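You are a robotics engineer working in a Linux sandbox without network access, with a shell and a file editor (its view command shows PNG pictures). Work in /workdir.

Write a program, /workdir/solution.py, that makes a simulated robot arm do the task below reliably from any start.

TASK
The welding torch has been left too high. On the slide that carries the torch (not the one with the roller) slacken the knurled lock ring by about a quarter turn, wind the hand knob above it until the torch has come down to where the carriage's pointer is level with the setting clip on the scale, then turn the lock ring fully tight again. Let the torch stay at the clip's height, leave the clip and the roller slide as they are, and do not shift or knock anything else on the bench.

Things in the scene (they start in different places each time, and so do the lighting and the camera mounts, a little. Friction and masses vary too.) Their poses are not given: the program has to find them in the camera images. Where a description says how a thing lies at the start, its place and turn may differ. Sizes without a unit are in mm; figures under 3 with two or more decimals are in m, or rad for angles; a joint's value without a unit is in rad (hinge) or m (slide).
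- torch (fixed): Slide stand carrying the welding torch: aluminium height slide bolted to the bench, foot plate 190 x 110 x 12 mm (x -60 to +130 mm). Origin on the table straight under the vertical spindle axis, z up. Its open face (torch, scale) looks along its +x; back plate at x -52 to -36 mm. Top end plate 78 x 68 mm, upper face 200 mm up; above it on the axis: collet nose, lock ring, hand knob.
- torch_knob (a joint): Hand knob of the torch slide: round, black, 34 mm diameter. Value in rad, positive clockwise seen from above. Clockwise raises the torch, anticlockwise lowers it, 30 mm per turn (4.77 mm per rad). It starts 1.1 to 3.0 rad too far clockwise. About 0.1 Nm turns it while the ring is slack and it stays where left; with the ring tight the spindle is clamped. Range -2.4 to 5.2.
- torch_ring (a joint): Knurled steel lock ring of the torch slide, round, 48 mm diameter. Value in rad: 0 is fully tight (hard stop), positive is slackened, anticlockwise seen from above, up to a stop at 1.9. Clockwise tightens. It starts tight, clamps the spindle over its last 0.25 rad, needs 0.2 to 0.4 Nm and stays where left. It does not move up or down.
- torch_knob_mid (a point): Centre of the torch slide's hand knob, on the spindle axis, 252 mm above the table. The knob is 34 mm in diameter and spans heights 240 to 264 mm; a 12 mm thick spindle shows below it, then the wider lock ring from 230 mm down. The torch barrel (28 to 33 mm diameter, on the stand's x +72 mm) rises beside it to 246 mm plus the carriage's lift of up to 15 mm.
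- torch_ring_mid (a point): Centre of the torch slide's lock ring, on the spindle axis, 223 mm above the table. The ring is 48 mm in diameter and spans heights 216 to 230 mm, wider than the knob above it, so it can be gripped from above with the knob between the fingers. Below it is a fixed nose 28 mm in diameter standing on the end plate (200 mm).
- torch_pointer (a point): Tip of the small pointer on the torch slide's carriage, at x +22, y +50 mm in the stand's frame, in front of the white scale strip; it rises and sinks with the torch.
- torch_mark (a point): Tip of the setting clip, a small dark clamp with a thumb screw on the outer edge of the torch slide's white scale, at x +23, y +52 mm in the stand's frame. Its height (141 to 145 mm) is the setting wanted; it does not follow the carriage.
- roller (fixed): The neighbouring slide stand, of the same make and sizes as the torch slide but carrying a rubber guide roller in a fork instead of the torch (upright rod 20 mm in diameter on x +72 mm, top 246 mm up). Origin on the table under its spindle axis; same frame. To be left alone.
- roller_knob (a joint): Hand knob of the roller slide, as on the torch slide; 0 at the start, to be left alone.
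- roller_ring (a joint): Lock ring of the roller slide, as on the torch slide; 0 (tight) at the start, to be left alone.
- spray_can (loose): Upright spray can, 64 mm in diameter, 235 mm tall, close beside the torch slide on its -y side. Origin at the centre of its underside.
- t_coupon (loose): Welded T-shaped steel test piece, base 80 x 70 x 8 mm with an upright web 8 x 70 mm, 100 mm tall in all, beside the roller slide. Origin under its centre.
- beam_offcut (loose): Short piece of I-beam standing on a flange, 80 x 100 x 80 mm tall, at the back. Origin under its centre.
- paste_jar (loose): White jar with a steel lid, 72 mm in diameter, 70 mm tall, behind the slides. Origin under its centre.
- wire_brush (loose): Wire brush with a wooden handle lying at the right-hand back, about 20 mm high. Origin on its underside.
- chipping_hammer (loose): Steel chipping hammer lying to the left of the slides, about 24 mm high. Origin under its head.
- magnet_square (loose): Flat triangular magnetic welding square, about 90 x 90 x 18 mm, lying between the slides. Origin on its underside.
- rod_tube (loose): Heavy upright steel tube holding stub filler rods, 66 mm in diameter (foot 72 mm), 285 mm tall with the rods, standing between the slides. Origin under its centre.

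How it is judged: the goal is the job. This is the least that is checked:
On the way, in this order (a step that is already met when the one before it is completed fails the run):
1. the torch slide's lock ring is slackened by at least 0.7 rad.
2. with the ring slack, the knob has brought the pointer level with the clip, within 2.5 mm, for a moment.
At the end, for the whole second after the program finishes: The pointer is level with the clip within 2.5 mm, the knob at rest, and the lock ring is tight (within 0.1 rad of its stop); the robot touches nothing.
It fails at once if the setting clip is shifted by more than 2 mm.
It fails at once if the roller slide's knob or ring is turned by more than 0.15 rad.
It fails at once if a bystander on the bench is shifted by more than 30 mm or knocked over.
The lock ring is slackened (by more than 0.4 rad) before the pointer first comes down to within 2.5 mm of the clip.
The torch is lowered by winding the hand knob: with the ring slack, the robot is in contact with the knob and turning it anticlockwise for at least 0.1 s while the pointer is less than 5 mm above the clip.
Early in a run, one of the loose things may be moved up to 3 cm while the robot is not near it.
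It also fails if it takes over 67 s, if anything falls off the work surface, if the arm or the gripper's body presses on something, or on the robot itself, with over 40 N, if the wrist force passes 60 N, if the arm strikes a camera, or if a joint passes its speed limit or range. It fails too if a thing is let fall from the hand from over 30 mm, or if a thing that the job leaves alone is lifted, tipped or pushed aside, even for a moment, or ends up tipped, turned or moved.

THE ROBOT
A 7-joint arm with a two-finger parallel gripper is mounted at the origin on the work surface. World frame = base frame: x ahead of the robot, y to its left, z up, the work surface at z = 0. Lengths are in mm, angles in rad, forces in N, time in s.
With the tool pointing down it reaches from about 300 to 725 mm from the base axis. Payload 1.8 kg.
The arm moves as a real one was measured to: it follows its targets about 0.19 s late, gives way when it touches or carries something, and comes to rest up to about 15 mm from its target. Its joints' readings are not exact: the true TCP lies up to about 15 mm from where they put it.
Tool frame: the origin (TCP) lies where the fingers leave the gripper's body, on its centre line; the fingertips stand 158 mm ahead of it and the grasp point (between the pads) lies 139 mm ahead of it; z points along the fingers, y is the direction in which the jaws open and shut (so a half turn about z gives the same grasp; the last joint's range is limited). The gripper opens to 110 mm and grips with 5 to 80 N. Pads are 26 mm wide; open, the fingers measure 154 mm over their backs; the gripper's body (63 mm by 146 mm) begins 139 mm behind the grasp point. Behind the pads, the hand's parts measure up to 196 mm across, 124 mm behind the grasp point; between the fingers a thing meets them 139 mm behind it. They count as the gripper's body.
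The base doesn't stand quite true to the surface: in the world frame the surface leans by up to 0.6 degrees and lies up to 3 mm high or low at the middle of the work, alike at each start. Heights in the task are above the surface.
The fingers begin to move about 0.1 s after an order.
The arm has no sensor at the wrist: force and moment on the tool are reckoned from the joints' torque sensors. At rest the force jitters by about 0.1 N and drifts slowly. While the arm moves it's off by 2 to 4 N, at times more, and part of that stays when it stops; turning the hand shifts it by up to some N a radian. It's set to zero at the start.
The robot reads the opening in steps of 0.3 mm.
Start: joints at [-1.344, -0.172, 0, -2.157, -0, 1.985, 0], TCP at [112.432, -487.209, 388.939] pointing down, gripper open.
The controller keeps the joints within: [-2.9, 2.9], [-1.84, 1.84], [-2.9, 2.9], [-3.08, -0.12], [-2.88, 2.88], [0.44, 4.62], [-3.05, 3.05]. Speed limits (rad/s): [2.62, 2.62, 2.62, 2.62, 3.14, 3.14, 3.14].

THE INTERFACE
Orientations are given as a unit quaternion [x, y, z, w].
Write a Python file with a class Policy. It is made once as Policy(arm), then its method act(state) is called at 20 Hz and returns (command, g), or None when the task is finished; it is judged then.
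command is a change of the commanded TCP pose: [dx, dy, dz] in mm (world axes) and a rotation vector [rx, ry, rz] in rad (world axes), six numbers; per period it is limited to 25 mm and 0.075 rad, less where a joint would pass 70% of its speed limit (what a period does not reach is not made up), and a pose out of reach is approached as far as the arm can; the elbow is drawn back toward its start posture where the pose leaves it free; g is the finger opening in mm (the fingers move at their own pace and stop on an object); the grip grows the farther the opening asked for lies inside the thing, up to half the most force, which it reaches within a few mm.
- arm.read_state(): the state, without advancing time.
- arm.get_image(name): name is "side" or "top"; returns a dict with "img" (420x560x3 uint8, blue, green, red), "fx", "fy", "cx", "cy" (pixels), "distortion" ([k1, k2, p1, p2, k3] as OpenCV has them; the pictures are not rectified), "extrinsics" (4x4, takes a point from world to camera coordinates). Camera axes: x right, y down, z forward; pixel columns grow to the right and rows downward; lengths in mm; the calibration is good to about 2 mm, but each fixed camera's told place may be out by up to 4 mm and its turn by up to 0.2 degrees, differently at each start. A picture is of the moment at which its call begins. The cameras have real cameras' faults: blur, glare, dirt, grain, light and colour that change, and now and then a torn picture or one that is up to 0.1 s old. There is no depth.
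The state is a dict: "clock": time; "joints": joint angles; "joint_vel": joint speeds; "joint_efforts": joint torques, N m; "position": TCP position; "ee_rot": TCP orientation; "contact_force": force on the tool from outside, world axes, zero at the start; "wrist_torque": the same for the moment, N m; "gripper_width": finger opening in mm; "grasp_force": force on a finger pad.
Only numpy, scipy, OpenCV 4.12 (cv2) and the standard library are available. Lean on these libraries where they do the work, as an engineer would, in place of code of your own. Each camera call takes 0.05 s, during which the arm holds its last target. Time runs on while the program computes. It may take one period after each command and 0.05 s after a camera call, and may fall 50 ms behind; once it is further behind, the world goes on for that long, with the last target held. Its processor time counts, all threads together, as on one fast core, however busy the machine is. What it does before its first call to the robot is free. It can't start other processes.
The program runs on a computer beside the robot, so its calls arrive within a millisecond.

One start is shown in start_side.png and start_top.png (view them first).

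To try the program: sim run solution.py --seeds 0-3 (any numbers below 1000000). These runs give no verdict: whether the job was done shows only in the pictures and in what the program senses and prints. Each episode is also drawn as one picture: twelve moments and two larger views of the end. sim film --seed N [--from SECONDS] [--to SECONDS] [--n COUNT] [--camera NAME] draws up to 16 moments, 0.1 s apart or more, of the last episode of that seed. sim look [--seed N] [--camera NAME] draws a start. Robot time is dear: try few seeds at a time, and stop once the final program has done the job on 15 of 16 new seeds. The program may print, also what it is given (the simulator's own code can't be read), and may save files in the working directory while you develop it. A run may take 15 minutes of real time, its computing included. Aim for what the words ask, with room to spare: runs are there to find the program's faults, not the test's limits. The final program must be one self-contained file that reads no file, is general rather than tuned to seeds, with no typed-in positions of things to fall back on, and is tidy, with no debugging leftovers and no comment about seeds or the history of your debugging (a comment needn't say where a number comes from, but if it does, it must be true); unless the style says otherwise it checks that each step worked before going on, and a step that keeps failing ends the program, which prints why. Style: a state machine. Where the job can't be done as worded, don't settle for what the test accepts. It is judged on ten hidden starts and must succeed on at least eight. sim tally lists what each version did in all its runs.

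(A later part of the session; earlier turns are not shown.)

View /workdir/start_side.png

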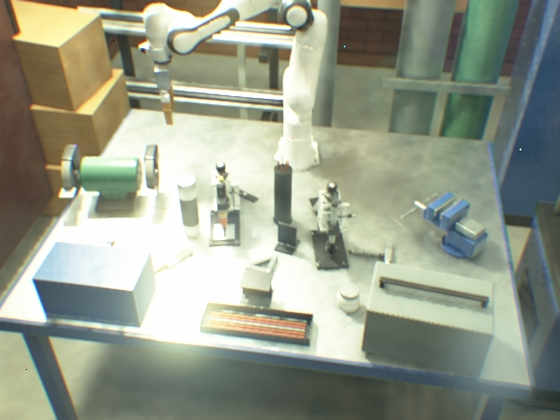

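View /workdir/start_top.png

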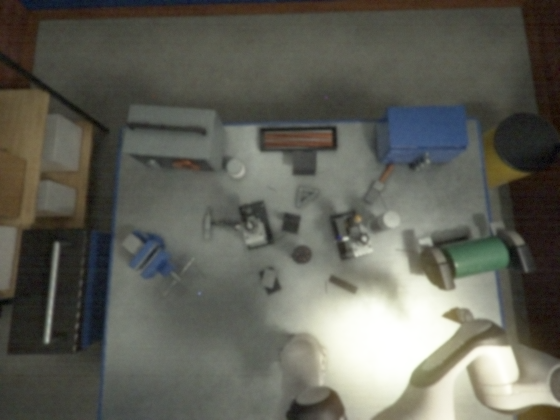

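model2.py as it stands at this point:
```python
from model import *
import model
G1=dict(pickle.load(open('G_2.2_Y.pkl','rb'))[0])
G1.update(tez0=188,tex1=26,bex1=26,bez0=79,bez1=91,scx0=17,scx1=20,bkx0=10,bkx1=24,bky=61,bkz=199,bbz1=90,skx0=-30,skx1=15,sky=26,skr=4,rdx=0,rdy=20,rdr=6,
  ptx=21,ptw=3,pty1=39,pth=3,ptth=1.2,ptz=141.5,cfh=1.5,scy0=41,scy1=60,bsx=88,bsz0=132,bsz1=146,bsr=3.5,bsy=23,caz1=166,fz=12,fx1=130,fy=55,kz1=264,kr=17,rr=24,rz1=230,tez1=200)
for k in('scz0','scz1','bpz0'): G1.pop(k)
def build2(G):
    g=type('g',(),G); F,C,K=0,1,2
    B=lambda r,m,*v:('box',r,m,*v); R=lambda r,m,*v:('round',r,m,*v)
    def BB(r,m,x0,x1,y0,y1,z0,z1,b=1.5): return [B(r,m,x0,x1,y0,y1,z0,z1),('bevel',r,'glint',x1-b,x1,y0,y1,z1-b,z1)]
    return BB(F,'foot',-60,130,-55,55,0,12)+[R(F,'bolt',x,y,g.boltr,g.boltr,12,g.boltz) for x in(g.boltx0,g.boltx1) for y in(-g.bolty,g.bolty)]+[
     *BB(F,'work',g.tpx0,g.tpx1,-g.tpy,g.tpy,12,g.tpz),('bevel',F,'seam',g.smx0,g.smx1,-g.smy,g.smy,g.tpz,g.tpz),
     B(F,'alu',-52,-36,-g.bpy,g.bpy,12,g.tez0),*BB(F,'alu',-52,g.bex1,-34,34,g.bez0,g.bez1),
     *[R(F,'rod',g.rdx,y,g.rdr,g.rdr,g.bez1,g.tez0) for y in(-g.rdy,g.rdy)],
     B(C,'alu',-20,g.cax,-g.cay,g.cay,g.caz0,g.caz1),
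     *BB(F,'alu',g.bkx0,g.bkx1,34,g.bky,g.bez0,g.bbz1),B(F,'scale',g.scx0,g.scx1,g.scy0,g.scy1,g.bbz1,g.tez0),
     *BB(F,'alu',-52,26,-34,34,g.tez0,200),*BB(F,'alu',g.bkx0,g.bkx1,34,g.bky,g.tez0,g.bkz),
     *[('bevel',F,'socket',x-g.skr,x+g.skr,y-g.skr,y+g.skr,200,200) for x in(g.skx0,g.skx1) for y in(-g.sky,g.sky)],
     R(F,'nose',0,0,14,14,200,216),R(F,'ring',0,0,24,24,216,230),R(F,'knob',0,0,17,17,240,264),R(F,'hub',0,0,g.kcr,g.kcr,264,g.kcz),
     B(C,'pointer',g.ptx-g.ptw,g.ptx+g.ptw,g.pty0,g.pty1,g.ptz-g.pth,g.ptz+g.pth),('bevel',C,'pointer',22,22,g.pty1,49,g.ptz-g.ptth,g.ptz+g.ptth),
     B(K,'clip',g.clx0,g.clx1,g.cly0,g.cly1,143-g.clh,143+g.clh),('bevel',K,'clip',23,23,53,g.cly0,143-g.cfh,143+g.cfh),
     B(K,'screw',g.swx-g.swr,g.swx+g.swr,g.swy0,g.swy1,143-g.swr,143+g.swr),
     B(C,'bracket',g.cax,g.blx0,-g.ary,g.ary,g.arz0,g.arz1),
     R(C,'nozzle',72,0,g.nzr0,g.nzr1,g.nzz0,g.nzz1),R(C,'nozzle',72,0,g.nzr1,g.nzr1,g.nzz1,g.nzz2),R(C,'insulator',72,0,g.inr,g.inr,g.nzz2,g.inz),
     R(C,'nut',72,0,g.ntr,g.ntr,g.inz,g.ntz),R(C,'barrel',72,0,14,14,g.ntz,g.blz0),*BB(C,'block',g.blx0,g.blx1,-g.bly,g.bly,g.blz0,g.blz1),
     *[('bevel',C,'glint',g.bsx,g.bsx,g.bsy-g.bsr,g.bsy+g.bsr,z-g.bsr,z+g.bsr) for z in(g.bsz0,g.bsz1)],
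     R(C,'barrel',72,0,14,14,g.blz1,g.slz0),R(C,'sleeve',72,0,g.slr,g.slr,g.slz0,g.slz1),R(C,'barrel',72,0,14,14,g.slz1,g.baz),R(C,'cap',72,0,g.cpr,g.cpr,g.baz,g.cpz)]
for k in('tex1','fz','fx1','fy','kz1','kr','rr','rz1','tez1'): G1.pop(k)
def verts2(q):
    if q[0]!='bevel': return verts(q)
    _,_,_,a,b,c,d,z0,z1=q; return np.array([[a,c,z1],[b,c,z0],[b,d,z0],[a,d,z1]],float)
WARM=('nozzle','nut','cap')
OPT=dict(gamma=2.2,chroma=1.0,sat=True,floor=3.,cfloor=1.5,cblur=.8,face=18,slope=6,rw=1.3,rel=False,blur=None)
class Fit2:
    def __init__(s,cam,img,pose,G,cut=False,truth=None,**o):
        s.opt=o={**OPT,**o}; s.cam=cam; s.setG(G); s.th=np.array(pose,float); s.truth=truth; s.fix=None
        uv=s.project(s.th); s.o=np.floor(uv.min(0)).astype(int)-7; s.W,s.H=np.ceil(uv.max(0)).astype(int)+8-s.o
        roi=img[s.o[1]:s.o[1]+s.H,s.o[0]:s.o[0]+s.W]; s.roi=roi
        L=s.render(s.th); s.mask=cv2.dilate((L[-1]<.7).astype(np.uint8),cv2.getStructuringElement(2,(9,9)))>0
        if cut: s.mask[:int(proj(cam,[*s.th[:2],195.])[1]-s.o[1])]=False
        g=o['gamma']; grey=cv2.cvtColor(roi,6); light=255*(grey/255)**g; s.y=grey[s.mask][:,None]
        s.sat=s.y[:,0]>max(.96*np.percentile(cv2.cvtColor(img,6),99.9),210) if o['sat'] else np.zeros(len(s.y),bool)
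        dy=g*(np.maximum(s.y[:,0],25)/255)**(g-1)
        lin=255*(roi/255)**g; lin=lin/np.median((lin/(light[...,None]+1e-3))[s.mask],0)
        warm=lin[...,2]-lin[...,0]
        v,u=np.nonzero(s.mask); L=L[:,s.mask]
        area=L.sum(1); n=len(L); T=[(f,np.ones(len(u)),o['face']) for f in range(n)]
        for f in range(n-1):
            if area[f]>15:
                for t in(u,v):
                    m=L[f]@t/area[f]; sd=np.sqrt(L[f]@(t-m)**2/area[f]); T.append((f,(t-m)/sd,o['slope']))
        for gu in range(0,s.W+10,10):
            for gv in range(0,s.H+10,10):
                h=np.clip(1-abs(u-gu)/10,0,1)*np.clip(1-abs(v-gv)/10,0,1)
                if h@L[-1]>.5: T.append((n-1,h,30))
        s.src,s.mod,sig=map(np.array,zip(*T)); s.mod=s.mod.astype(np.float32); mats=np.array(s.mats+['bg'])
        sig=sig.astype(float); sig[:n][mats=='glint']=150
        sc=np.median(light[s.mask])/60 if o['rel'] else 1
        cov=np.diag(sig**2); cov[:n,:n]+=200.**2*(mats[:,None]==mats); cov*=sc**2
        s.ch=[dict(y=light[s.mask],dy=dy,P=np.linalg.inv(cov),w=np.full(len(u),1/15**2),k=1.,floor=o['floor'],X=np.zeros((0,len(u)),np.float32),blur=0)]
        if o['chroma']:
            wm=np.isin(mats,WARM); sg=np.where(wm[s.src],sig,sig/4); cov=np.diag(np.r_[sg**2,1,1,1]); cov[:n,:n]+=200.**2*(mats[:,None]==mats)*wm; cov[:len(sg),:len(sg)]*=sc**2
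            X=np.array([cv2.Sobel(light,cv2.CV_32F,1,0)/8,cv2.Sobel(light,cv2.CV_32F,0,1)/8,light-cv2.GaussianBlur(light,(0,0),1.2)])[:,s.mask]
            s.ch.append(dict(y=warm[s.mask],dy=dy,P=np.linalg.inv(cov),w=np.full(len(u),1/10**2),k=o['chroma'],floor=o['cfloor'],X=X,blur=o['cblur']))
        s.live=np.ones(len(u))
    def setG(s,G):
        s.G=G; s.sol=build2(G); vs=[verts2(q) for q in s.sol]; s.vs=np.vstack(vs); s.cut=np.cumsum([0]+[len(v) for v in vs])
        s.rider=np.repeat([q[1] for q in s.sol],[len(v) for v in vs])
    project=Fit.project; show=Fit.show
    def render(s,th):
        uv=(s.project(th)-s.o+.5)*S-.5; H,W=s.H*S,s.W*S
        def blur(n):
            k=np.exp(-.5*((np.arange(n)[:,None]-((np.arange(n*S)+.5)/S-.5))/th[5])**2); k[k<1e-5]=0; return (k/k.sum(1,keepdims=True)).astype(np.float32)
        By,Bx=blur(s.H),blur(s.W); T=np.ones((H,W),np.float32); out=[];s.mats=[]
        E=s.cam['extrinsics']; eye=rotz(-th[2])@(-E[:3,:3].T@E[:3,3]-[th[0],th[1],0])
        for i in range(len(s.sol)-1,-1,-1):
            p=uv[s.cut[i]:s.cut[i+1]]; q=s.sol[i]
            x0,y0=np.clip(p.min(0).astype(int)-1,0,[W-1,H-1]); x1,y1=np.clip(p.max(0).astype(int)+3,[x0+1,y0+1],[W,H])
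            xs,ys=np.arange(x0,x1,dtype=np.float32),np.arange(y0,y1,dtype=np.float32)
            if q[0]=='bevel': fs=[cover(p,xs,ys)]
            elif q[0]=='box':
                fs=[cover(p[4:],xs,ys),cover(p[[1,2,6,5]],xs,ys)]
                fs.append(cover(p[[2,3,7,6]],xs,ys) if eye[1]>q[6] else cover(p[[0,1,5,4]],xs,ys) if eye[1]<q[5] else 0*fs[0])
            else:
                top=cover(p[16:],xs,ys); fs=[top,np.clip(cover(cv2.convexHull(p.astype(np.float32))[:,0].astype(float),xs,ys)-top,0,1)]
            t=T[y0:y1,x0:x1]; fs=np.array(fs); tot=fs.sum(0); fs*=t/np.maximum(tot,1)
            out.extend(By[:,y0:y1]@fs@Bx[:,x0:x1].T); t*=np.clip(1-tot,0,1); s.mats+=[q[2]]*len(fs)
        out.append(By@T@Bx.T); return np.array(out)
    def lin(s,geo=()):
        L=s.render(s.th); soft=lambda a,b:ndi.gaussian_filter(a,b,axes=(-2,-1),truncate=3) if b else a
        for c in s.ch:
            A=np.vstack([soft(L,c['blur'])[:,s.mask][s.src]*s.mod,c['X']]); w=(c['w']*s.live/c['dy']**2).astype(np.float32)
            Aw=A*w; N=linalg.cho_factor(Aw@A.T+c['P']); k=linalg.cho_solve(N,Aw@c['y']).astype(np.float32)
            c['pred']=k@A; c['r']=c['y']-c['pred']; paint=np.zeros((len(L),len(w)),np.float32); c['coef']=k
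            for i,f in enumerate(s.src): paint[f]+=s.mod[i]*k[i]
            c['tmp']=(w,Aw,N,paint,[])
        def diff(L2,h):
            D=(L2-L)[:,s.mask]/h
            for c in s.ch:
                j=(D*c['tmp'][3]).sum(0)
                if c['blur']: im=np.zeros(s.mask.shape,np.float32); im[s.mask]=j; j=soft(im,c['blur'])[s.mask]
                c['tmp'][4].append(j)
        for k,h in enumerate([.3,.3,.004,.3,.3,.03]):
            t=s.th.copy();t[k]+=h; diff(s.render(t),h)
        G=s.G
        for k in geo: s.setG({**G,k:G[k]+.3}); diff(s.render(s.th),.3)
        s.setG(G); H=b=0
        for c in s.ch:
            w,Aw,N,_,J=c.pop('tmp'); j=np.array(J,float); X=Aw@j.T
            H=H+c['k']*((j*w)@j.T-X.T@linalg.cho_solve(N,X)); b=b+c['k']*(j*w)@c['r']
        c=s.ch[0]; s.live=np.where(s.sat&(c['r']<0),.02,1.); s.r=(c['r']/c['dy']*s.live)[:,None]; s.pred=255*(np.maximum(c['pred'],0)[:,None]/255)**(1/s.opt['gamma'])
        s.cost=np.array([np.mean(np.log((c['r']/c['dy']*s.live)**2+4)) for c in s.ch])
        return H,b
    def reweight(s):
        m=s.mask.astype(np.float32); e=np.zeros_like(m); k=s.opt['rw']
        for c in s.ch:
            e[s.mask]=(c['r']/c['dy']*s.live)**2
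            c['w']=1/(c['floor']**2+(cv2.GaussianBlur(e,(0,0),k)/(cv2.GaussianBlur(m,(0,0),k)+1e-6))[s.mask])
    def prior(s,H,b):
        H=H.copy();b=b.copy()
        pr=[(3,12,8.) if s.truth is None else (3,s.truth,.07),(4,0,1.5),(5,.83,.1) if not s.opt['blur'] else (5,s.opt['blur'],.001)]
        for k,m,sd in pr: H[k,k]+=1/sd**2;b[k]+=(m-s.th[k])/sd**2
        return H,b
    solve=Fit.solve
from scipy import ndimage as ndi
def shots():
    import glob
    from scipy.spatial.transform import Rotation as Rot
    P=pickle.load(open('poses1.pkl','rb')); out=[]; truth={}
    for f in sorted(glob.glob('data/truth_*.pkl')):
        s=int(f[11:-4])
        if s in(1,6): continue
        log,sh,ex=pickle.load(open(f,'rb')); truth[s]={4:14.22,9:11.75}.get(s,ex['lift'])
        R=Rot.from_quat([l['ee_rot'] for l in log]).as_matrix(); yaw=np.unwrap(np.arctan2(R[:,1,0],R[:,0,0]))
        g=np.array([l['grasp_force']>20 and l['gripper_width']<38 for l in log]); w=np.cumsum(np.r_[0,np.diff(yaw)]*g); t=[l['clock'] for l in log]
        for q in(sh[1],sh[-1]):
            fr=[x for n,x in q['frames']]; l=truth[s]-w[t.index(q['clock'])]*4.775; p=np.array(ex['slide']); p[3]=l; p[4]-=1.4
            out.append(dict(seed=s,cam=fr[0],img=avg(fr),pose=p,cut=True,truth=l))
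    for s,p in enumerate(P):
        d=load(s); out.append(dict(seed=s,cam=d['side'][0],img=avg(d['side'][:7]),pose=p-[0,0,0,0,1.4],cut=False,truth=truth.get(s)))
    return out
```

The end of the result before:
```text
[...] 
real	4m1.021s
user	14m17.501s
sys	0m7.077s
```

```bash
cd /workdir; python3 - <<'E'
s=open('model2.py').read()
s=s.replace("light=255*(grey/255)**g; s.y","light=tone(grey,o); s.y").replace("dy=g*(np.maximum(s.y[:,0],25)/255)**(g-1)","yy=np.clip(s.y[:,0],25,253); dy=(tone(yy+.5,o)-tone(yy-.5,o))").replace("lin=255*(roi/255)**g;","lin=tone(roi,o);").replace("rel=False,","rel=False,knee=None,")
s=s.replace("class Fit2:","""def tone(v,o):
    y=(v/255)**o['gamma']; k=o['knee']
    if k: y=np.where(y>k,k-(1-k)*np.log(np.maximum(1-(y-k)/(1-k),.01)),y)
    return (255*y).astype(np.float32)
class Fit2:""")
open('model2.py','w').write(s)
E
cat > ev.py <<'E'
from model2 import *
import multiprocessing as mp,sys
np.set_printoptions(precision=1,suppress=True,linewidth=220)
Q=shots()
def one(a):
    i,G,o=a; q=Q[i]; p=np.array([*q['pose'],.83]); p[0]-=2;p[4]=0; p[3]=12 if not q['cut'] else p[3]
    f=Fit2(q['cam'],q['img'],p,G,q['cut'],None,**o); f.solve(10); return np.r_[f.th,np.sqrt(np.diag(f.cov))[3:5],f.cost[0]]
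if __name__=='__main__':
    G=pickle.load(open(sys.argv[1],'rb'))[0]; T=np.array([q['truth'] if q['truth'] is not None else np.nan for q in Q]); cut=np.array([q['cut'] for q in Q]); sd=np.array([q['seed'] for q in Q])
    print(sd[~cut&~np.isnan(T)],sd[cut][::2])
    with mp.Pool(4) as p:
      for o in sys.argv[2:]:
        R=np.array(p.map(one,[(i,G,eval('dict(%s)'%o)) for i in range(len(Q))])); e=R[:,3]-T; e0=e[~cut&~np.isnan(T)]
        dc=R[cut,4]-R[~cut,4][sd[cut]]
        print('==',o,'cost %.3f blur %.2f±%.2f'%(R[:,-1].mean(),R[:,5].mean(),R[:,5].std()),'init sd %.2f later sd %.2f clipdiff %.2f'%(e0.std(),e[cut].std(),dc.std())); print(e0,e[cut])
        l,c=np.sort(R[~cut,3]),np.sort(R[~cut,4]); print('  lift',l[:4],l[-4:],'clip',c[:5],c[-5:],'mean %.2f %.2f sd %.2f'%(l.mean(),c.mean(),c.std()),flush=True)
E
time python3 ev.py G2.pkl "" chroma=0 chroma=3 sat=False knee=.5 knee=.7,sat=False rel=True face=40,slope=12 floor=6,cfloor=3 rw=2 gamma=1.7 blur=.82
```

```text
[ 4  9 12 13 14 15 20 21 26 28 38 45] [12 13 14 15 20 21 26 28 38  4 45  9]
==  cost 3.019 blur 0.84±0.05 init sd 1.36 later sd 1.54 clipdiff 0.54
[-0.8  0.5  0.7 -0.2  0.7 -0.3  1.5 -0.2 -1.8  0.   0.1  4. ] [ 0.4  0.4 -0.4 -0.4 -0.1 -0.1 -0.3 -0.3  3.2  2.3  0.2 -0.1 -2.1 -2.1 -0.3 -0.3 -0.2 -0.2  0.7  0.3  4.   4.3  0.4  1. ]
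  lift [10.3 10.5 10.7 10.8] [14.9 15.1 15.1 19.2] clip [-1.5 -1.4 -1.4 -0.4 -0.4] [3.6 3.7 3.7 4.  4.2] mean 12.83 1.63 sd 1.46
== chroma=0 cost 3.015 blur 0.83±0.05 init sd 1.13 later sd 1.26 clipdiff 0.55
[-0.1  0.5  0.6 -0.6  0.3 -0.5  0.8  0.3 -1.4  0.1  0.2  3.6] [ 0.7  0.7 -0.8 -0.8 -0.3 -0.3 -0.4 -0.4  2.6  1.6  0.  -0.  -1.8 -1.8 -0.2 -0.2  0.2  0.2  1.3  0.9  2.2  3.7  0.3  0.7]
  lift [10.4 10.5 10.5 10.6] [14.7 15.1 15.2 18.7] clip [-1.5 -1.  -0.6 -0.5 -0.4] [3.4 3.7 3.8 3.9 4.1] mean 12.68 1.67 sd 1.37
== chroma=3 cost 3.035 blur 0.87±0.07 init sd 1.70 later sd 1.74 clipdiff 0.99
[-2.1  0.7  0.8  0.4  1.1 -0.2  2.9 -0.4  0.3 -0.   0.4  5. ] [ 0.2  0.2  0.5  0.5  0.4  0.4 -0.3 -0.3  4.2  2.7  0.3 -0.  -1.3 -1.3 -0.3 -0.3 -0.2 -0.2 -0.2 -0.6  5.4  4.7  0.8  1.5]
  lift [10.3 10.4 10.9 10.9] [15.  15.  16.2 20.2] clip [-2.2 -1.5 -1.2 -1.1 -0.9] [3.7 3.8 3.8 4.1 4.4] mean 13.12 1.66 sd 1.64
== sat=False cost 3.040 blur 0.84±0.05 init sd 1.41 later sd 1.60 clipdiff 0.64
[-0.8  0.5  0.7 -0.2  0.7 -0.3  1.5 -0.2 -1.5  0.   0.2  4.4] [ 0.4  0.4 -0.4 -0.4 -0.1 -0.1 -0.3 -0.3  3.2  2.3  0.2 -0.1 -2.1 -2.1 -0.3 -0.3 -0.2 -0.2  0.7  0.3  4.2  4.6  0.4  1. ]
  lift [10.2 10.5 10.7 10.8] [14.9 15.1 15.1 19.6] clip [-1.8 -1.4 -0.4 -0.4 -0.4] [3.4 3.7 3.8 4.  4.2] mean 12.84 1.62 sd 1.44
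== knee=.5 cost 3.021 blur 0.85±0.05 init sd 0.77 later sd 0.90 clipdiff 0.37
[-1.   0.6  0.7 -0.2  0.7 -0.4  1.5  0.1  0.4  0.1  0.1  1.9] [ 0.4  0.4 -0.4 -0.4 -0.2 -0.2 -0.3 -0.3  3.2  2.3  0.3 -0.   0.8  0.8 -0.4 -0.4 -0.1 -0.1  0.7  0.3  1.3  1.7  0.4  1. ]
  lift [10.1 10.5 10.7 10.9] [14.9 15.1 15.1 17. ] clip [-1.4 -0.9 -0.7 -0.4 -0.4] [3.2 3.7 3.8 4.1 4.1] mean 12.84 1.66 sd 1.41
== knee=.7,sat=False cost 3.006 blur 0.85±0.05 init sd 1.00 later sd 1.05 clipdiff 0.40
[-1.   0.6  0.7 -0.2  0.8 -0.4  1.5 -0.  -0.7  0.   0.1  2.8] [ 0.4  0.4 -0.4 -0.4 -0.3 -0.3 -0.3 -0.3  3.2  2.3  0.2 -0.1 -1.1 -1.1 -0.3 -0.3 -0.1 -0.1  0.7  0.3  2.   2.   0.4  1. ]
  lift [10.3 10.5 10.7 10.9] [14.9 15.1 15.1 18. ] clip [-1.4 -1.4 -0.9 -0.4 -0.3] [3.4 3.6 3.8 4.1 4.1] mean 12.82 1.64 sd 1.43
== rel=True cost 3.022 blur 0.84±0.04 init sd 1.07 later sd 1.27 clipdiff 0.48
[-1.   0.5  0.7 -0.1  0.5 -0.3  1.1 -0.2 -1.7 -0.1  0.   2.8] [ 0.4  0.4 -0.1 -0.1 -0.3 -0.3 -0.3 -0.3  2.6  2.4  0.2 -0.1 -1.3 -1.3 -0.3 -0.3 -0.1 -0.1  0.7  0.9  3.3  3.5  0.4  1. ]
  lift [10.2 10.7 10.8 11.1] [15.  15.  15.  17.9] clip [-0.7 -0.6 -0.5 -0.5 -0.5] [3.6 3.6 3.8 4.  4.3] mean 12.85 1.76 sd 1.33
== face=40,slope=12 cost 2.973 blur 0.86±0.05 init sd 1.04 later sd 1.30 clipdiff 0.67
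[-0.4  0.6  0.8 -0.2  0.6 -0.3  1.4 -0.1 -1.4 -0.2 -0.2  2.9] [ 0.4  0.4 -0.2 -0.2 -0.3 -0.3 -0.3 -0.3  2.8  2.3  0.2 -0.3 -1.2 -1.2 -0.5 -0.5 -0.4 -0.4  1.   0.   3.3  3.7  0.7  0.4]
  lift [10.4 10.6 10.6 10.7] [14.7 14.9 15.  18.1] clip [-1.5 -0.8 -0.7 -0.2 -0.2] [3.4 3.6 3.9 4.  4.3] mean 12.77 1.77 sd 1.32
== floor=6,cfloor=3 cost 3.047 blur 0.84±0.05 init sd 1.38 later sd 1.81 clipdiff 0.53
[-0.5  0.5  0.7  0.1  0.7 -0.3  1.8 -0.3 -1.1  0.1  0.1  4.5] [ 0.5  0.5 -0.3 -0.3 -0.3 -0.3 -0.4 -0.4  5.1  3.1  0.1 -0.1 -1.9 -1.9 -0.1 -0.1 -0.2 -0.2  0.7  0.6  4.   5.   0.3  0.9]
  lift [10.4 10.7 10.8 10.9] [15.  15.2 15.2 19.6] clip [-1.8 -1.4 -1.  -0.6 -0.3] [3.4 3.6 3.6 3.9 4.2] mean 12.90 1.61 sd 1.45
== rw=2 cost 3.044 blur 0.85±0.05 init sd 1.28 later sd 1.55 clipdiff 0.80
[-1.   0.6  0.8  0.1  0.6 -0.3  1.5 -0.4 -1.2  0.1  0.1  3.9] [ 0.5  0.5 -0.2 -0.2 -0.3 -0.3 -0.4 -0.4  3.8  2.5  0.2 -0.2 -1.6 -1.6 -0.2 -0.2 -0.3 -0.3  0.6  0.2  3.9  4.4  0.4  1. ]
  lift [10.2 10.4 10.5 10.8] [14.9 15.  15.1 19. ] clip [-3.8 -2.7 -1.9 -1.1 -0.6] [3.4 3.5 3.7 4.  4.2] mean 12.82 1.56 sd 1.69
== gamma=1.7 cost 3.024 blur 0.88±0.05 init sd 1.50 later sd 1.80 clipdiff 0.52
[-0.5  0.1  0.4 -0.4  0.6 -0.5  1.3 -0.3 -2.1 -0.2  0.1  4.5] [ 0.3  0.3 -0.4 -0.4 -0.2 -0.2 -0.4 -0.4  4.7  2.9  0.  -0.3 -2.2 -2.2 -0.3 -0.3 -0.3 -0.3  0.3  0.2  4.5  4.4  0.1  0.9]
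  lift [10.6 10.8 10.8 10.8] [14.7 14.9 15.  19.7] clip [-2.4 -1.3 -1.2 -0.7 -0.4] [3.4 3.7 4.  4.1 4.4] mean 12.71 1.70 sd 1.51
== blur=.82 cost 3.021 blur 0.82±0.00 init sd 1.29 later sd 1.54 clipdiff 0.56
[-0.7  0.5  0.6 -0.1  0.7 -0.3  1.3 -0.2 -1.3  0.   0.2  4.1] [ 0.3  0.3 -0.3 -0.3 -0.1 -0.1 -0.3 -0.3  2.9  2.8  0.2 -0.1 -1.9 -1.9 -0.4 -0.4 -0.1 -0.1  0.7  0.5  4.   4.3  0.4  1. ]
  lift [10.2 10.7 10.8 11. ] [14.7 15.1 15.1 19.2] clip [-1.4 -1.1 -1.  -0.5 -0.4] [3.6 3.7 3.8 4.  4.2] mean 12.86 1.64 sd 1.41

real	3m14.668s
user	11m39.692s
sys	0m1.285s
```

```bash
cd /workdir; cat > t5.py <<'E'
from model2 import *
import sys
G=pickle.load(open(sys.argv[1],'rb'))[0]; Q=shots(); ims=[]; o=eval('dict(%s)'%sys.argv[2])
for a in sys.argv[3:]:
    q=[q for q in Q if q['seed']==int(a.rstrip('c')) and q['cut']==a.endswith('c')][0]
    f=Fit2(q['cam'],q['img'],[*q['pose'],.83],G,q['cut'],None,**o);f.solve(10); print(a,q['truth'],np.round(f.th,2))
    r=np.zeros((118,84,3),np.float32); x=f.roi[:118,:84]; r[:x.shape[0],:x.shape[1]]=x*230/np.percentile(x,98)
    ims.append(np.hstack([cv2.resize(r,None,fx=5.5,fy=5.5,interpolation=cv2.INTER_CUBIC),cv2.cvtColor(f.show(5.5),cv2.COLOR_GRAY2BGR)]))
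save('a.png',grid(ims,1))
E
python3 t5.py G2.pkl knee=.5,chroma=0,rel=True 20 20c 26
```

View /workdir/a.png

```text
20 13.334545465297639 [6.0384e+02 3.0326e+02 4.4000e-01 1.4010e+01 1.9700e+00 8.7000e-01]
20c 1.8429556735000414 [6.0328e+02 3.0308e+02 4.3000e-01 3.8800e+00 9.1000e-01 8.8000e-01]
26 14.419809888396 [ 4.7292e+02  3.0123e+02 -1.6000e-01  1.5520e+01  7.2000e-01  9.5000e-01]
```

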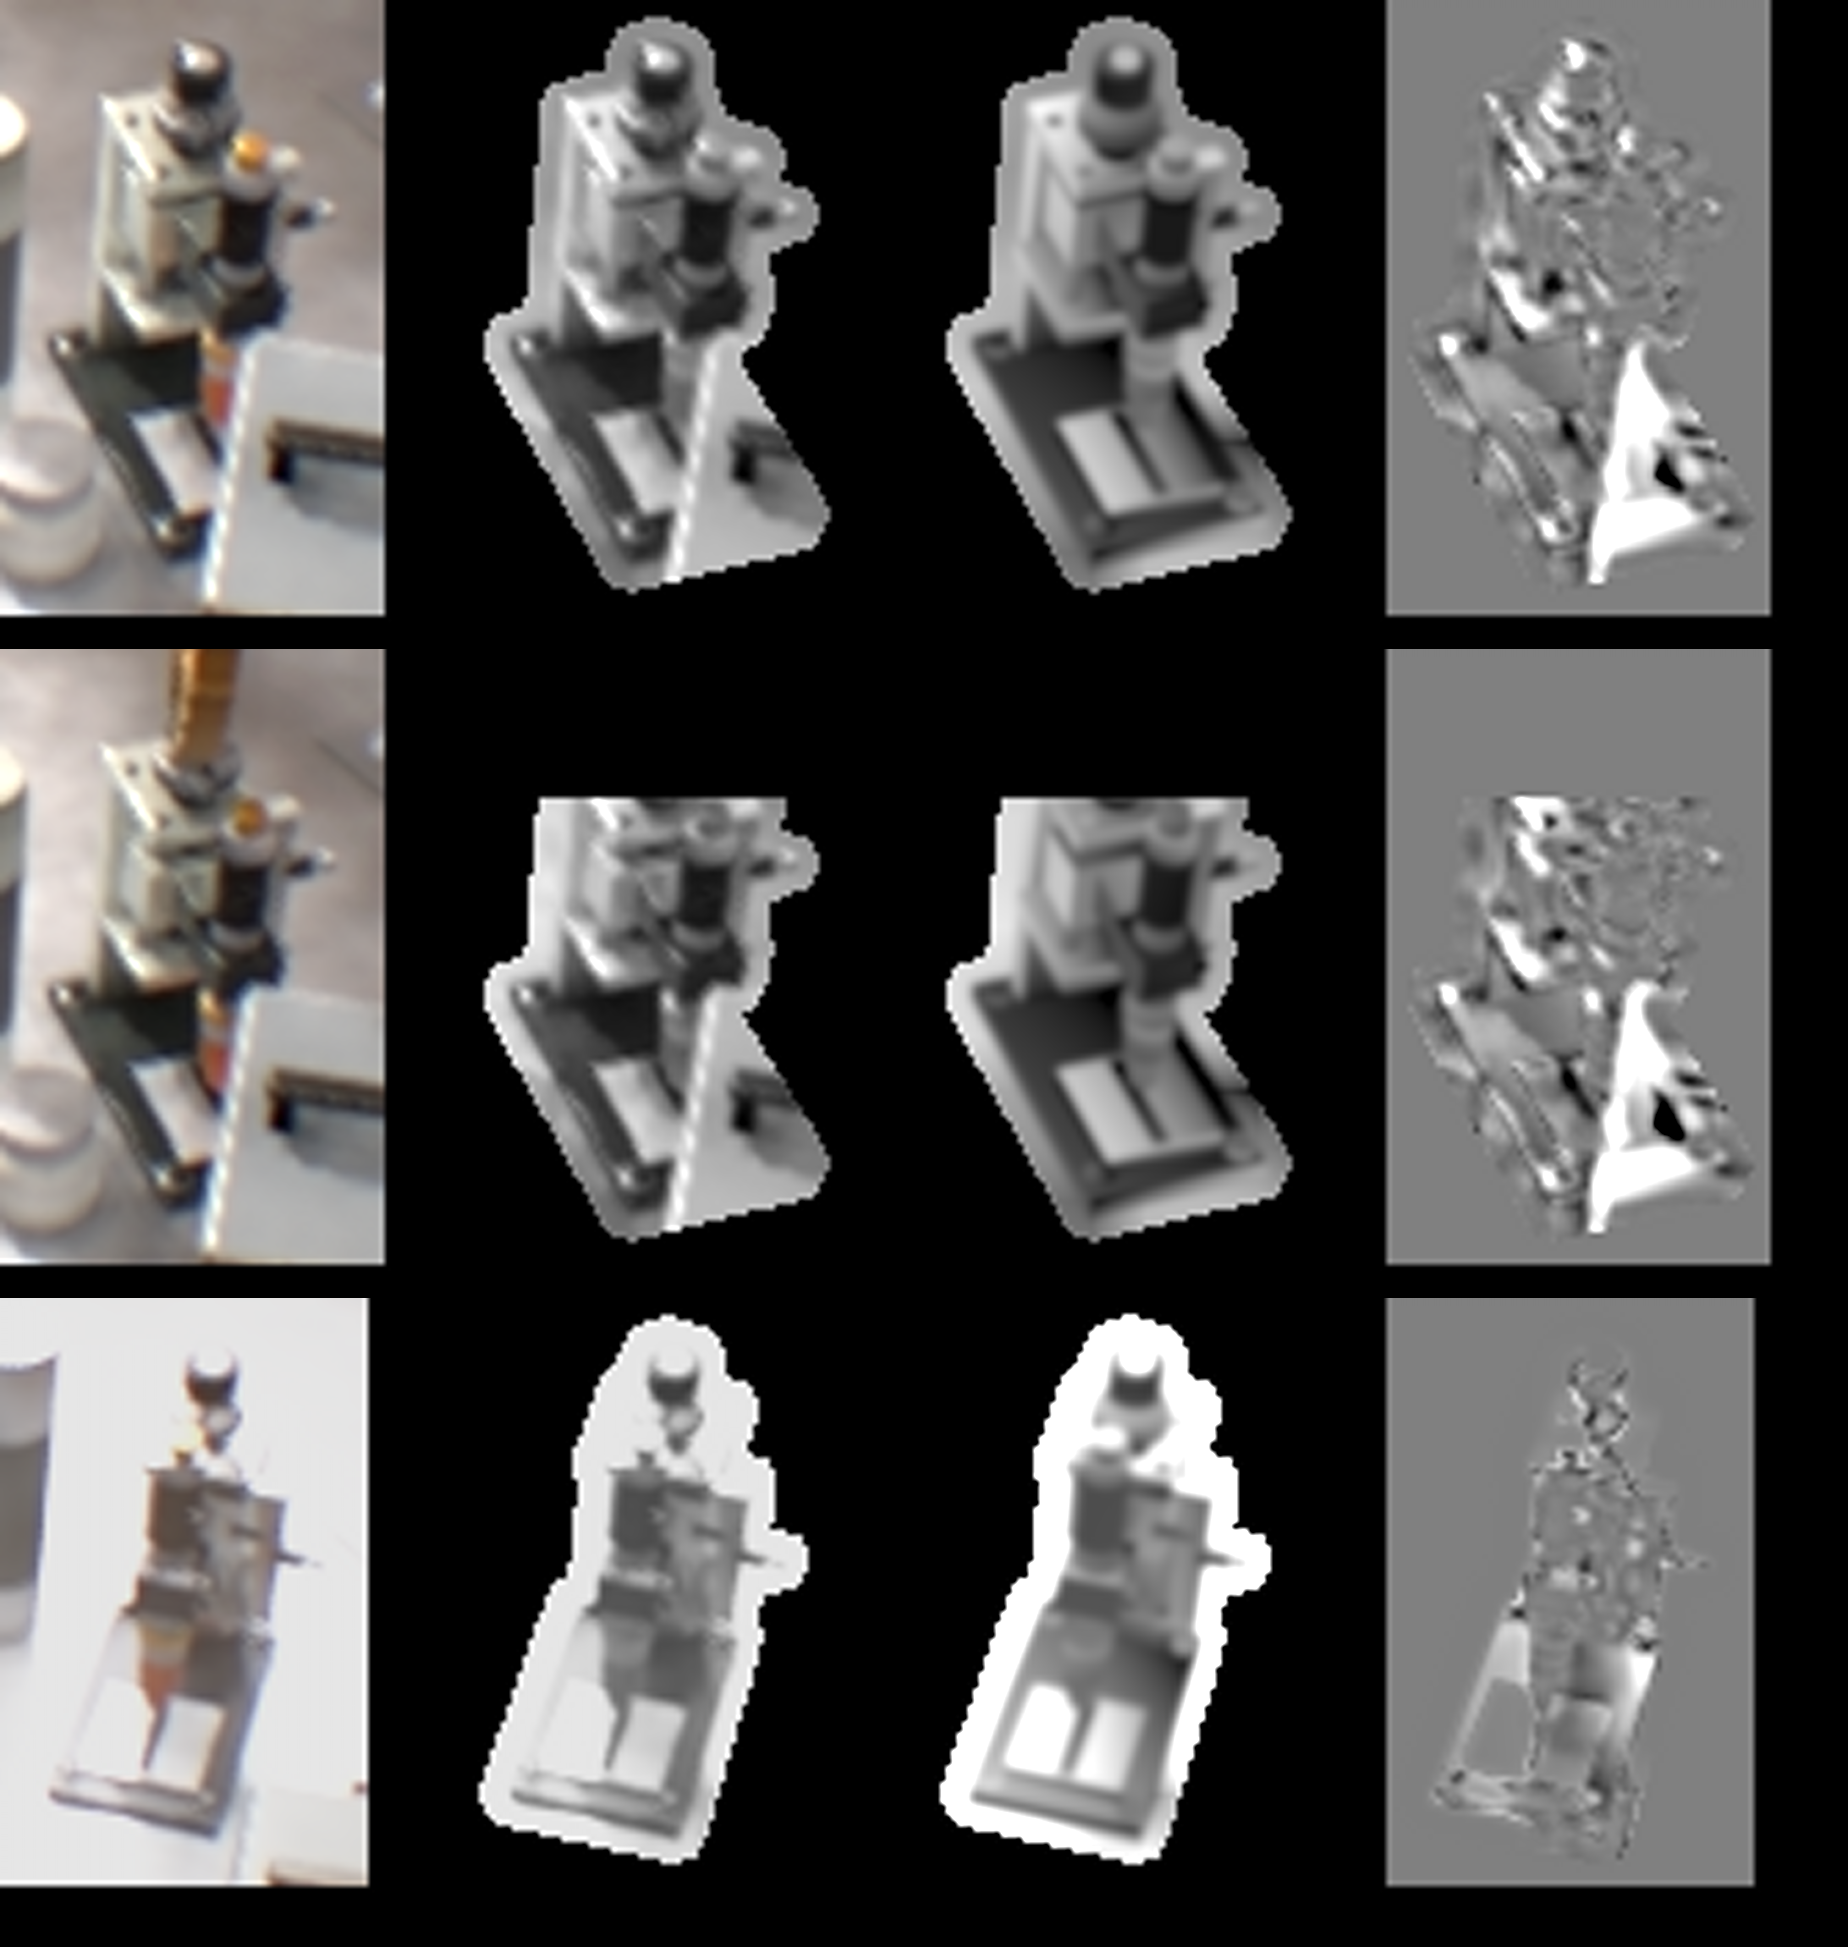

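```bash
cd /workdir; python3 - <<'E'
s=open('model2.py').read()
s=s.replace("""            c['w']=1/(c['floor']**2+(cv2.GaussianBlur(e,(0,0),k)/(cv2.GaussianBlur(m,(0,0),k)+1e-6))[s.mask])""","""            loc=lambda k:(cv2.GaussianBlur(e,(0,0),k)/(cv2.GaussianBlur(m,(0,0),k)+1e-6))[s.mask]
            c['w']=1/(c['floor']**2+loc(k)+s.opt['wide']*loc(3.5)**2/400)""").replace("OPT=dict(gamma=2.2,chroma=1.0,","OPT=dict(wide=0,gamma=2.2,chroma=0,").replace("rel=False,knee=None","rel=True,knee=.5")
open('model2.py','w').write(s)
E
time python3 ev.py G2.pkl "" knee=.3 knee=.4,sat=False knee=.6 wide=1 wide=4 wide=1,chroma=.3 wide=1,face=35,slope=12 wide=1,floor=1.5 wide=1,rw=.9 wide=1,gamma=2.5 wide=1,blur=.84
```

```text
[ 4  9 12 13 14 15 20 21 26 28 38 45] [12 13 14 15 20 21 26 28 38  4 45  9]
==  cost 3.005 blur 0.82±0.04 init sd 0.37 later sd 0.70 clipdiff 0.48
[-0.2  0.5  0.6 -0.1  0.3 -0.5  0.6  0.5  0.8  0.1  0.1  0.3] [ 0.7  0.7 -0.3 -0.3 -0.1 -0.1 -0.4 -0.4  2.1  1.6  0.1  0.  -0.4 -0.4 -0.3 -0.3  0.2  0.2  1.2  1.3 -0.3  0.7  0.2  0.7]
  lift [10.2 10.8 10.9 10.9] [15.1 15.1 15.2 15.5] clip [-0.4 -0.4 -0.3 -0.3 -0.3] [3.4 3.8 3.9 3.9 4. ] mean 12.76 1.78 sd 1.25
== knee=.3 cost 3.032 blur 0.82±0.04 init sd 0.40 later sd 0.64 clipdiff 0.45
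[-0.5  0.6  0.7 -0.1  0.5 -0.4  0.6  0.5  0.8  0.2  0.3  0.3] [ 0.7  0.7 -0.3 -0.3  0.1  0.1 -0.3 -0.3  2.1  1.6  0.1  0.1 -0.  -0.  -0.4 -0.4  0.2  0.2  0.9  1.  -0.2  1.   0.3  0.8]
  lift [ 9.9 10.8 10.9 10.9] [15.2 15.2 15.2 15.5] clip [-0.6 -0.4 -0.4 -0.2 -0.1] [3.3 3.7 3.7 3.8 3.9] mean 12.81 1.80 sd 1.25
== knee=.4,sat=False cost 3.019 blur 0.82±0.04 init sd 0.42 later sd 0.68 clipdiff 0.49
[-0.3  0.5  0.7 -0.1  0.4 -0.5  0.6  0.5  1.1  0.1  0.2  0.3] [ 0.7  0.7 -0.3 -0.3  0.   0.  -0.3 -0.3  2.1  1.6  0.2  0.1 -0.3 -0.3 -0.4 -0.4  0.2  0.2  1.1  1.2 -0.3  0.9  0.3  0.7]
  lift [10.  10.8 10.9 11. ] [15.1 15.2 15.5 15.5] clip [-0.5 -0.4 -0.4 -0.3 -0.2] [3.3 3.8 3.8 3.9 3.9] mean 12.78 1.80 sd 1.24
== knee=.6 cost 2.998 blur 0.83±0.04 init sd 0.35 later sd 0.71 clipdiff 0.52
[-0.2  0.5  0.6 -0.1  0.4 -0.5  0.6  0.4  0.6  0.   0.1  0.4] [ 0.7  0.7 -0.3 -0.3 -0.3 -0.3 -0.4 -0.4  2.1  1.6  0.1 -0.  -0.5 -0.5 -0.3 -0.3  0.2  0.2  1.2  1.3 -0.3  0.5  0.3  0.7]
  lift [10.2 10.6 10.9 10.9] [15.  15.1 15.1 15.6] clip [-0.5 -0.4 -0.4 -0.3 -0.2] [3.4 3.7 3.8 3.9 4.1] mean 12.74 1.78 sd 1.25
== wide=1 cost 3.052 blur 0.82±0.04 init sd 0.33 later sd 0.65 clipdiff 0.43
[-0.2  0.6  0.7 -0.   0.2 -0.5  0.4  0.5  0.5  0.2  0.2  0.1] [ 0.9  0.9 -0.2 -0.2 -0.3 -0.3 -0.3 -0.3  1.6  1.1  0.1  0.  -0.2 -0.2 -0.3 -0.3  0.2  0.2  1.1  1.2 -0.9  1.1  0.4  0.9]
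  lift [10.  10.8 10.9 10.9] [14.9 15.1 15.2 15.2] clip [-1.5 -0.6 -0.5 -0.4 -0.3] [3.4 3.6 3.7 3.8 3.9] mean 12.77 1.62 sd 1.32
== wide=4 cost 3.137 blur 0.82±0.04 init sd 0.30 later sd 0.62 clipdiff 0.43
[-0.1  0.6  0.8  0.   0.3 -0.4  0.1  0.4  0.1  0.3  0.2  0.3] [ 1.   1.  -0.1 -0.1 -0.3 -0.3 -0.1 -0.1  1.   0.6  0.1 -0.  -0.2 -0.2 -0.3 -0.3  0.4  0.4  1.2  1.2 -0.3  1.7  0.7  1.2]
  lift [10.  10.7 10.8 10.8] [14.8 15.  15.3 15.5] clip [-1.  -0.6 -0.6 -0.4 -0.1] [3.2 3.4 3.5 3.7 3.9] mean 12.81 1.53 sd 1.31
== wide=1,chroma=.3 cost 3.053 blur 0.83±0.04 init sd 0.39 later sd 0.64 clipdiff 0.42
[-0.6  0.6  0.7 -0.   0.3 -0.5  0.6  0.3  0.3  0.1  0.1  0.3] [ 0.8  0.8 -0.1 -0.1 -0.3 -0.3 -0.3 -0.3  1.8  1.4  0.2  0.  -0.2 -0.2 -0.3 -0.3  0.2  0.2  0.9  1.2  0.1  1.4  0.4  1. ]
  lift [10.  10.8 10.9 11. ] [14.9 15.  15.1 15.5] clip [-1.7 -0.6 -0.5 -0.4 -0.2] [3.4 3.5 3.7 3.9 4. ] mean 12.79 1.60 sd 1.35
== wide=1,face=35,slope=12 cost 2.992 blur 0.83±0.04 init sd 0.48 later sd 0.84 clipdiff 0.44
[-0.2  0.5  0.7 -0.4  0.  -0.5  0.9  0.4  1.   0.2 -0.1  0.5] [ 0.8  0.8 -0.6 -0.6 -0.2 -0.2 -0.4 -0.4  2.9  1.1  0.  -0.1 -0.1 -0.1 -0.3 -0.3  0.1  0.1  1.3  1.3 -1.2  0.2  0.4  0.6]
  lift [10.3 10.5 10.7 10.8] [15.  15.2 15.5 15.6] clip [-1.5 -0.4 -0.3 -0.3 -0.2] [3.3 3.3 3.4 3.9 4.2] mean 12.72 1.69 sd 1.21
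== wide=1,floor=1.5 cost 3.047 blur 0.82±0.04 init sd 0.35 later sd 0.55 clipdiff 0.49
[-0.3  0.6  0.7 -0.1  0.3 -0.5  0.5  0.5  0.5  0.2  0.2 -0. ] [ 0.8  0.8 -0.3 -0.3 -0.2 -0.2 -0.3 -0.3  1.3  0.5  0.1  0.  -0.  -0.  -0.4 -0.4  0.3  0.3  1.   1.  -0.6  0.9  0.5  0.8]
  lift [10.  10.8 10.8 10.9] [14.9 15.1 15.1 15.2] clip [-1.5 -0.5 -0.4 -0.3 -0.1] [3.5 3.7 3.7 3.8 4. ] mean 12.75 1.64 sd 1.32
== wide=1,rw=.9 cost 3.045 blur 0.82±0.04 init sd 0.37 later sd 0.61 clipdiff 0.41
[-0.3  0.6  0.7 -0.   0.4 -0.6  0.4  0.5  0.6  0.1  0.2  0. ] [ 0.8  0.8 -0.2 -0.2 -0.2 -0.2 -0.3 -0.3  1.6  1.1  0.1  0.1 -0.1 -0.1 -0.4 -0.4  0.2  0.2  1.1  1.1 -0.3  1.2  0.5  0.9]
  lift [10.1 10.8 10.9 10.9] [15.  15.1 15.1 15.2] clip [-1.1 -0.3 -0.3 -0.3 -0.2] [3.5 3.6 3.6 3.8 3.9] mean 12.77 1.61 sd 1.28
== wide=1,gamma=2.5 cost 3.094 blur 0.80±0.04 init sd 0.38 later sd 0.62 clipdiff 0.41
[-0.5  0.8  0.9  0.2  0.3 -0.4  0.3  0.5  0.4  0.3  0.3  0.3] [ 1.   1.   0.   0.  -0.3 -0.3 -0.1 -0.1  1.6  1.1  0.1  0.1  0.   0.  -0.2 -0.2  0.4  0.4  1.   1.  -0.4  1.6  0.7  1.2]
  lift [ 9.8 10.9 10.9 10.9] [14.9 15.1 15.4 15.4] clip [-1.6 -0.5 -0.4 -0.3 -0.2] [3.4 3.6 3.7 3.9 3.9] mean 12.85 1.62 sd 1.34
== wide=1,blur=.84 cost 3.056 blur 0.84±0.00 init sd 0.39 later sd 0.64 clipdiff 0.42
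[-0.2  0.6  0.6 -0.2  0.1 -0.5  0.5  0.4  1.   0.   0.   0.2] [ 0.7  0.7 -0.3 -0.3 -0.2 -0.2 -0.3 -0.3  1.6  1.2  0.1  0.   0.1  0.1 -0.5 -0.5  0.1  0.1  1.1  1.2 -0.7  1.1  0.4  0.8]
  lift [ 9.9 10.6 10.7 10.8] [15.1 15.1 15.3 15.4] clip [-1.5 -0.6 -0.6 -0.5 -0.3] [3.4 3.6 3.7 3.7 3.9] mean 12.74 1.60 sd 1.31

real	2m54.976s
user	10m29.896s
sys	0m0.608s
```

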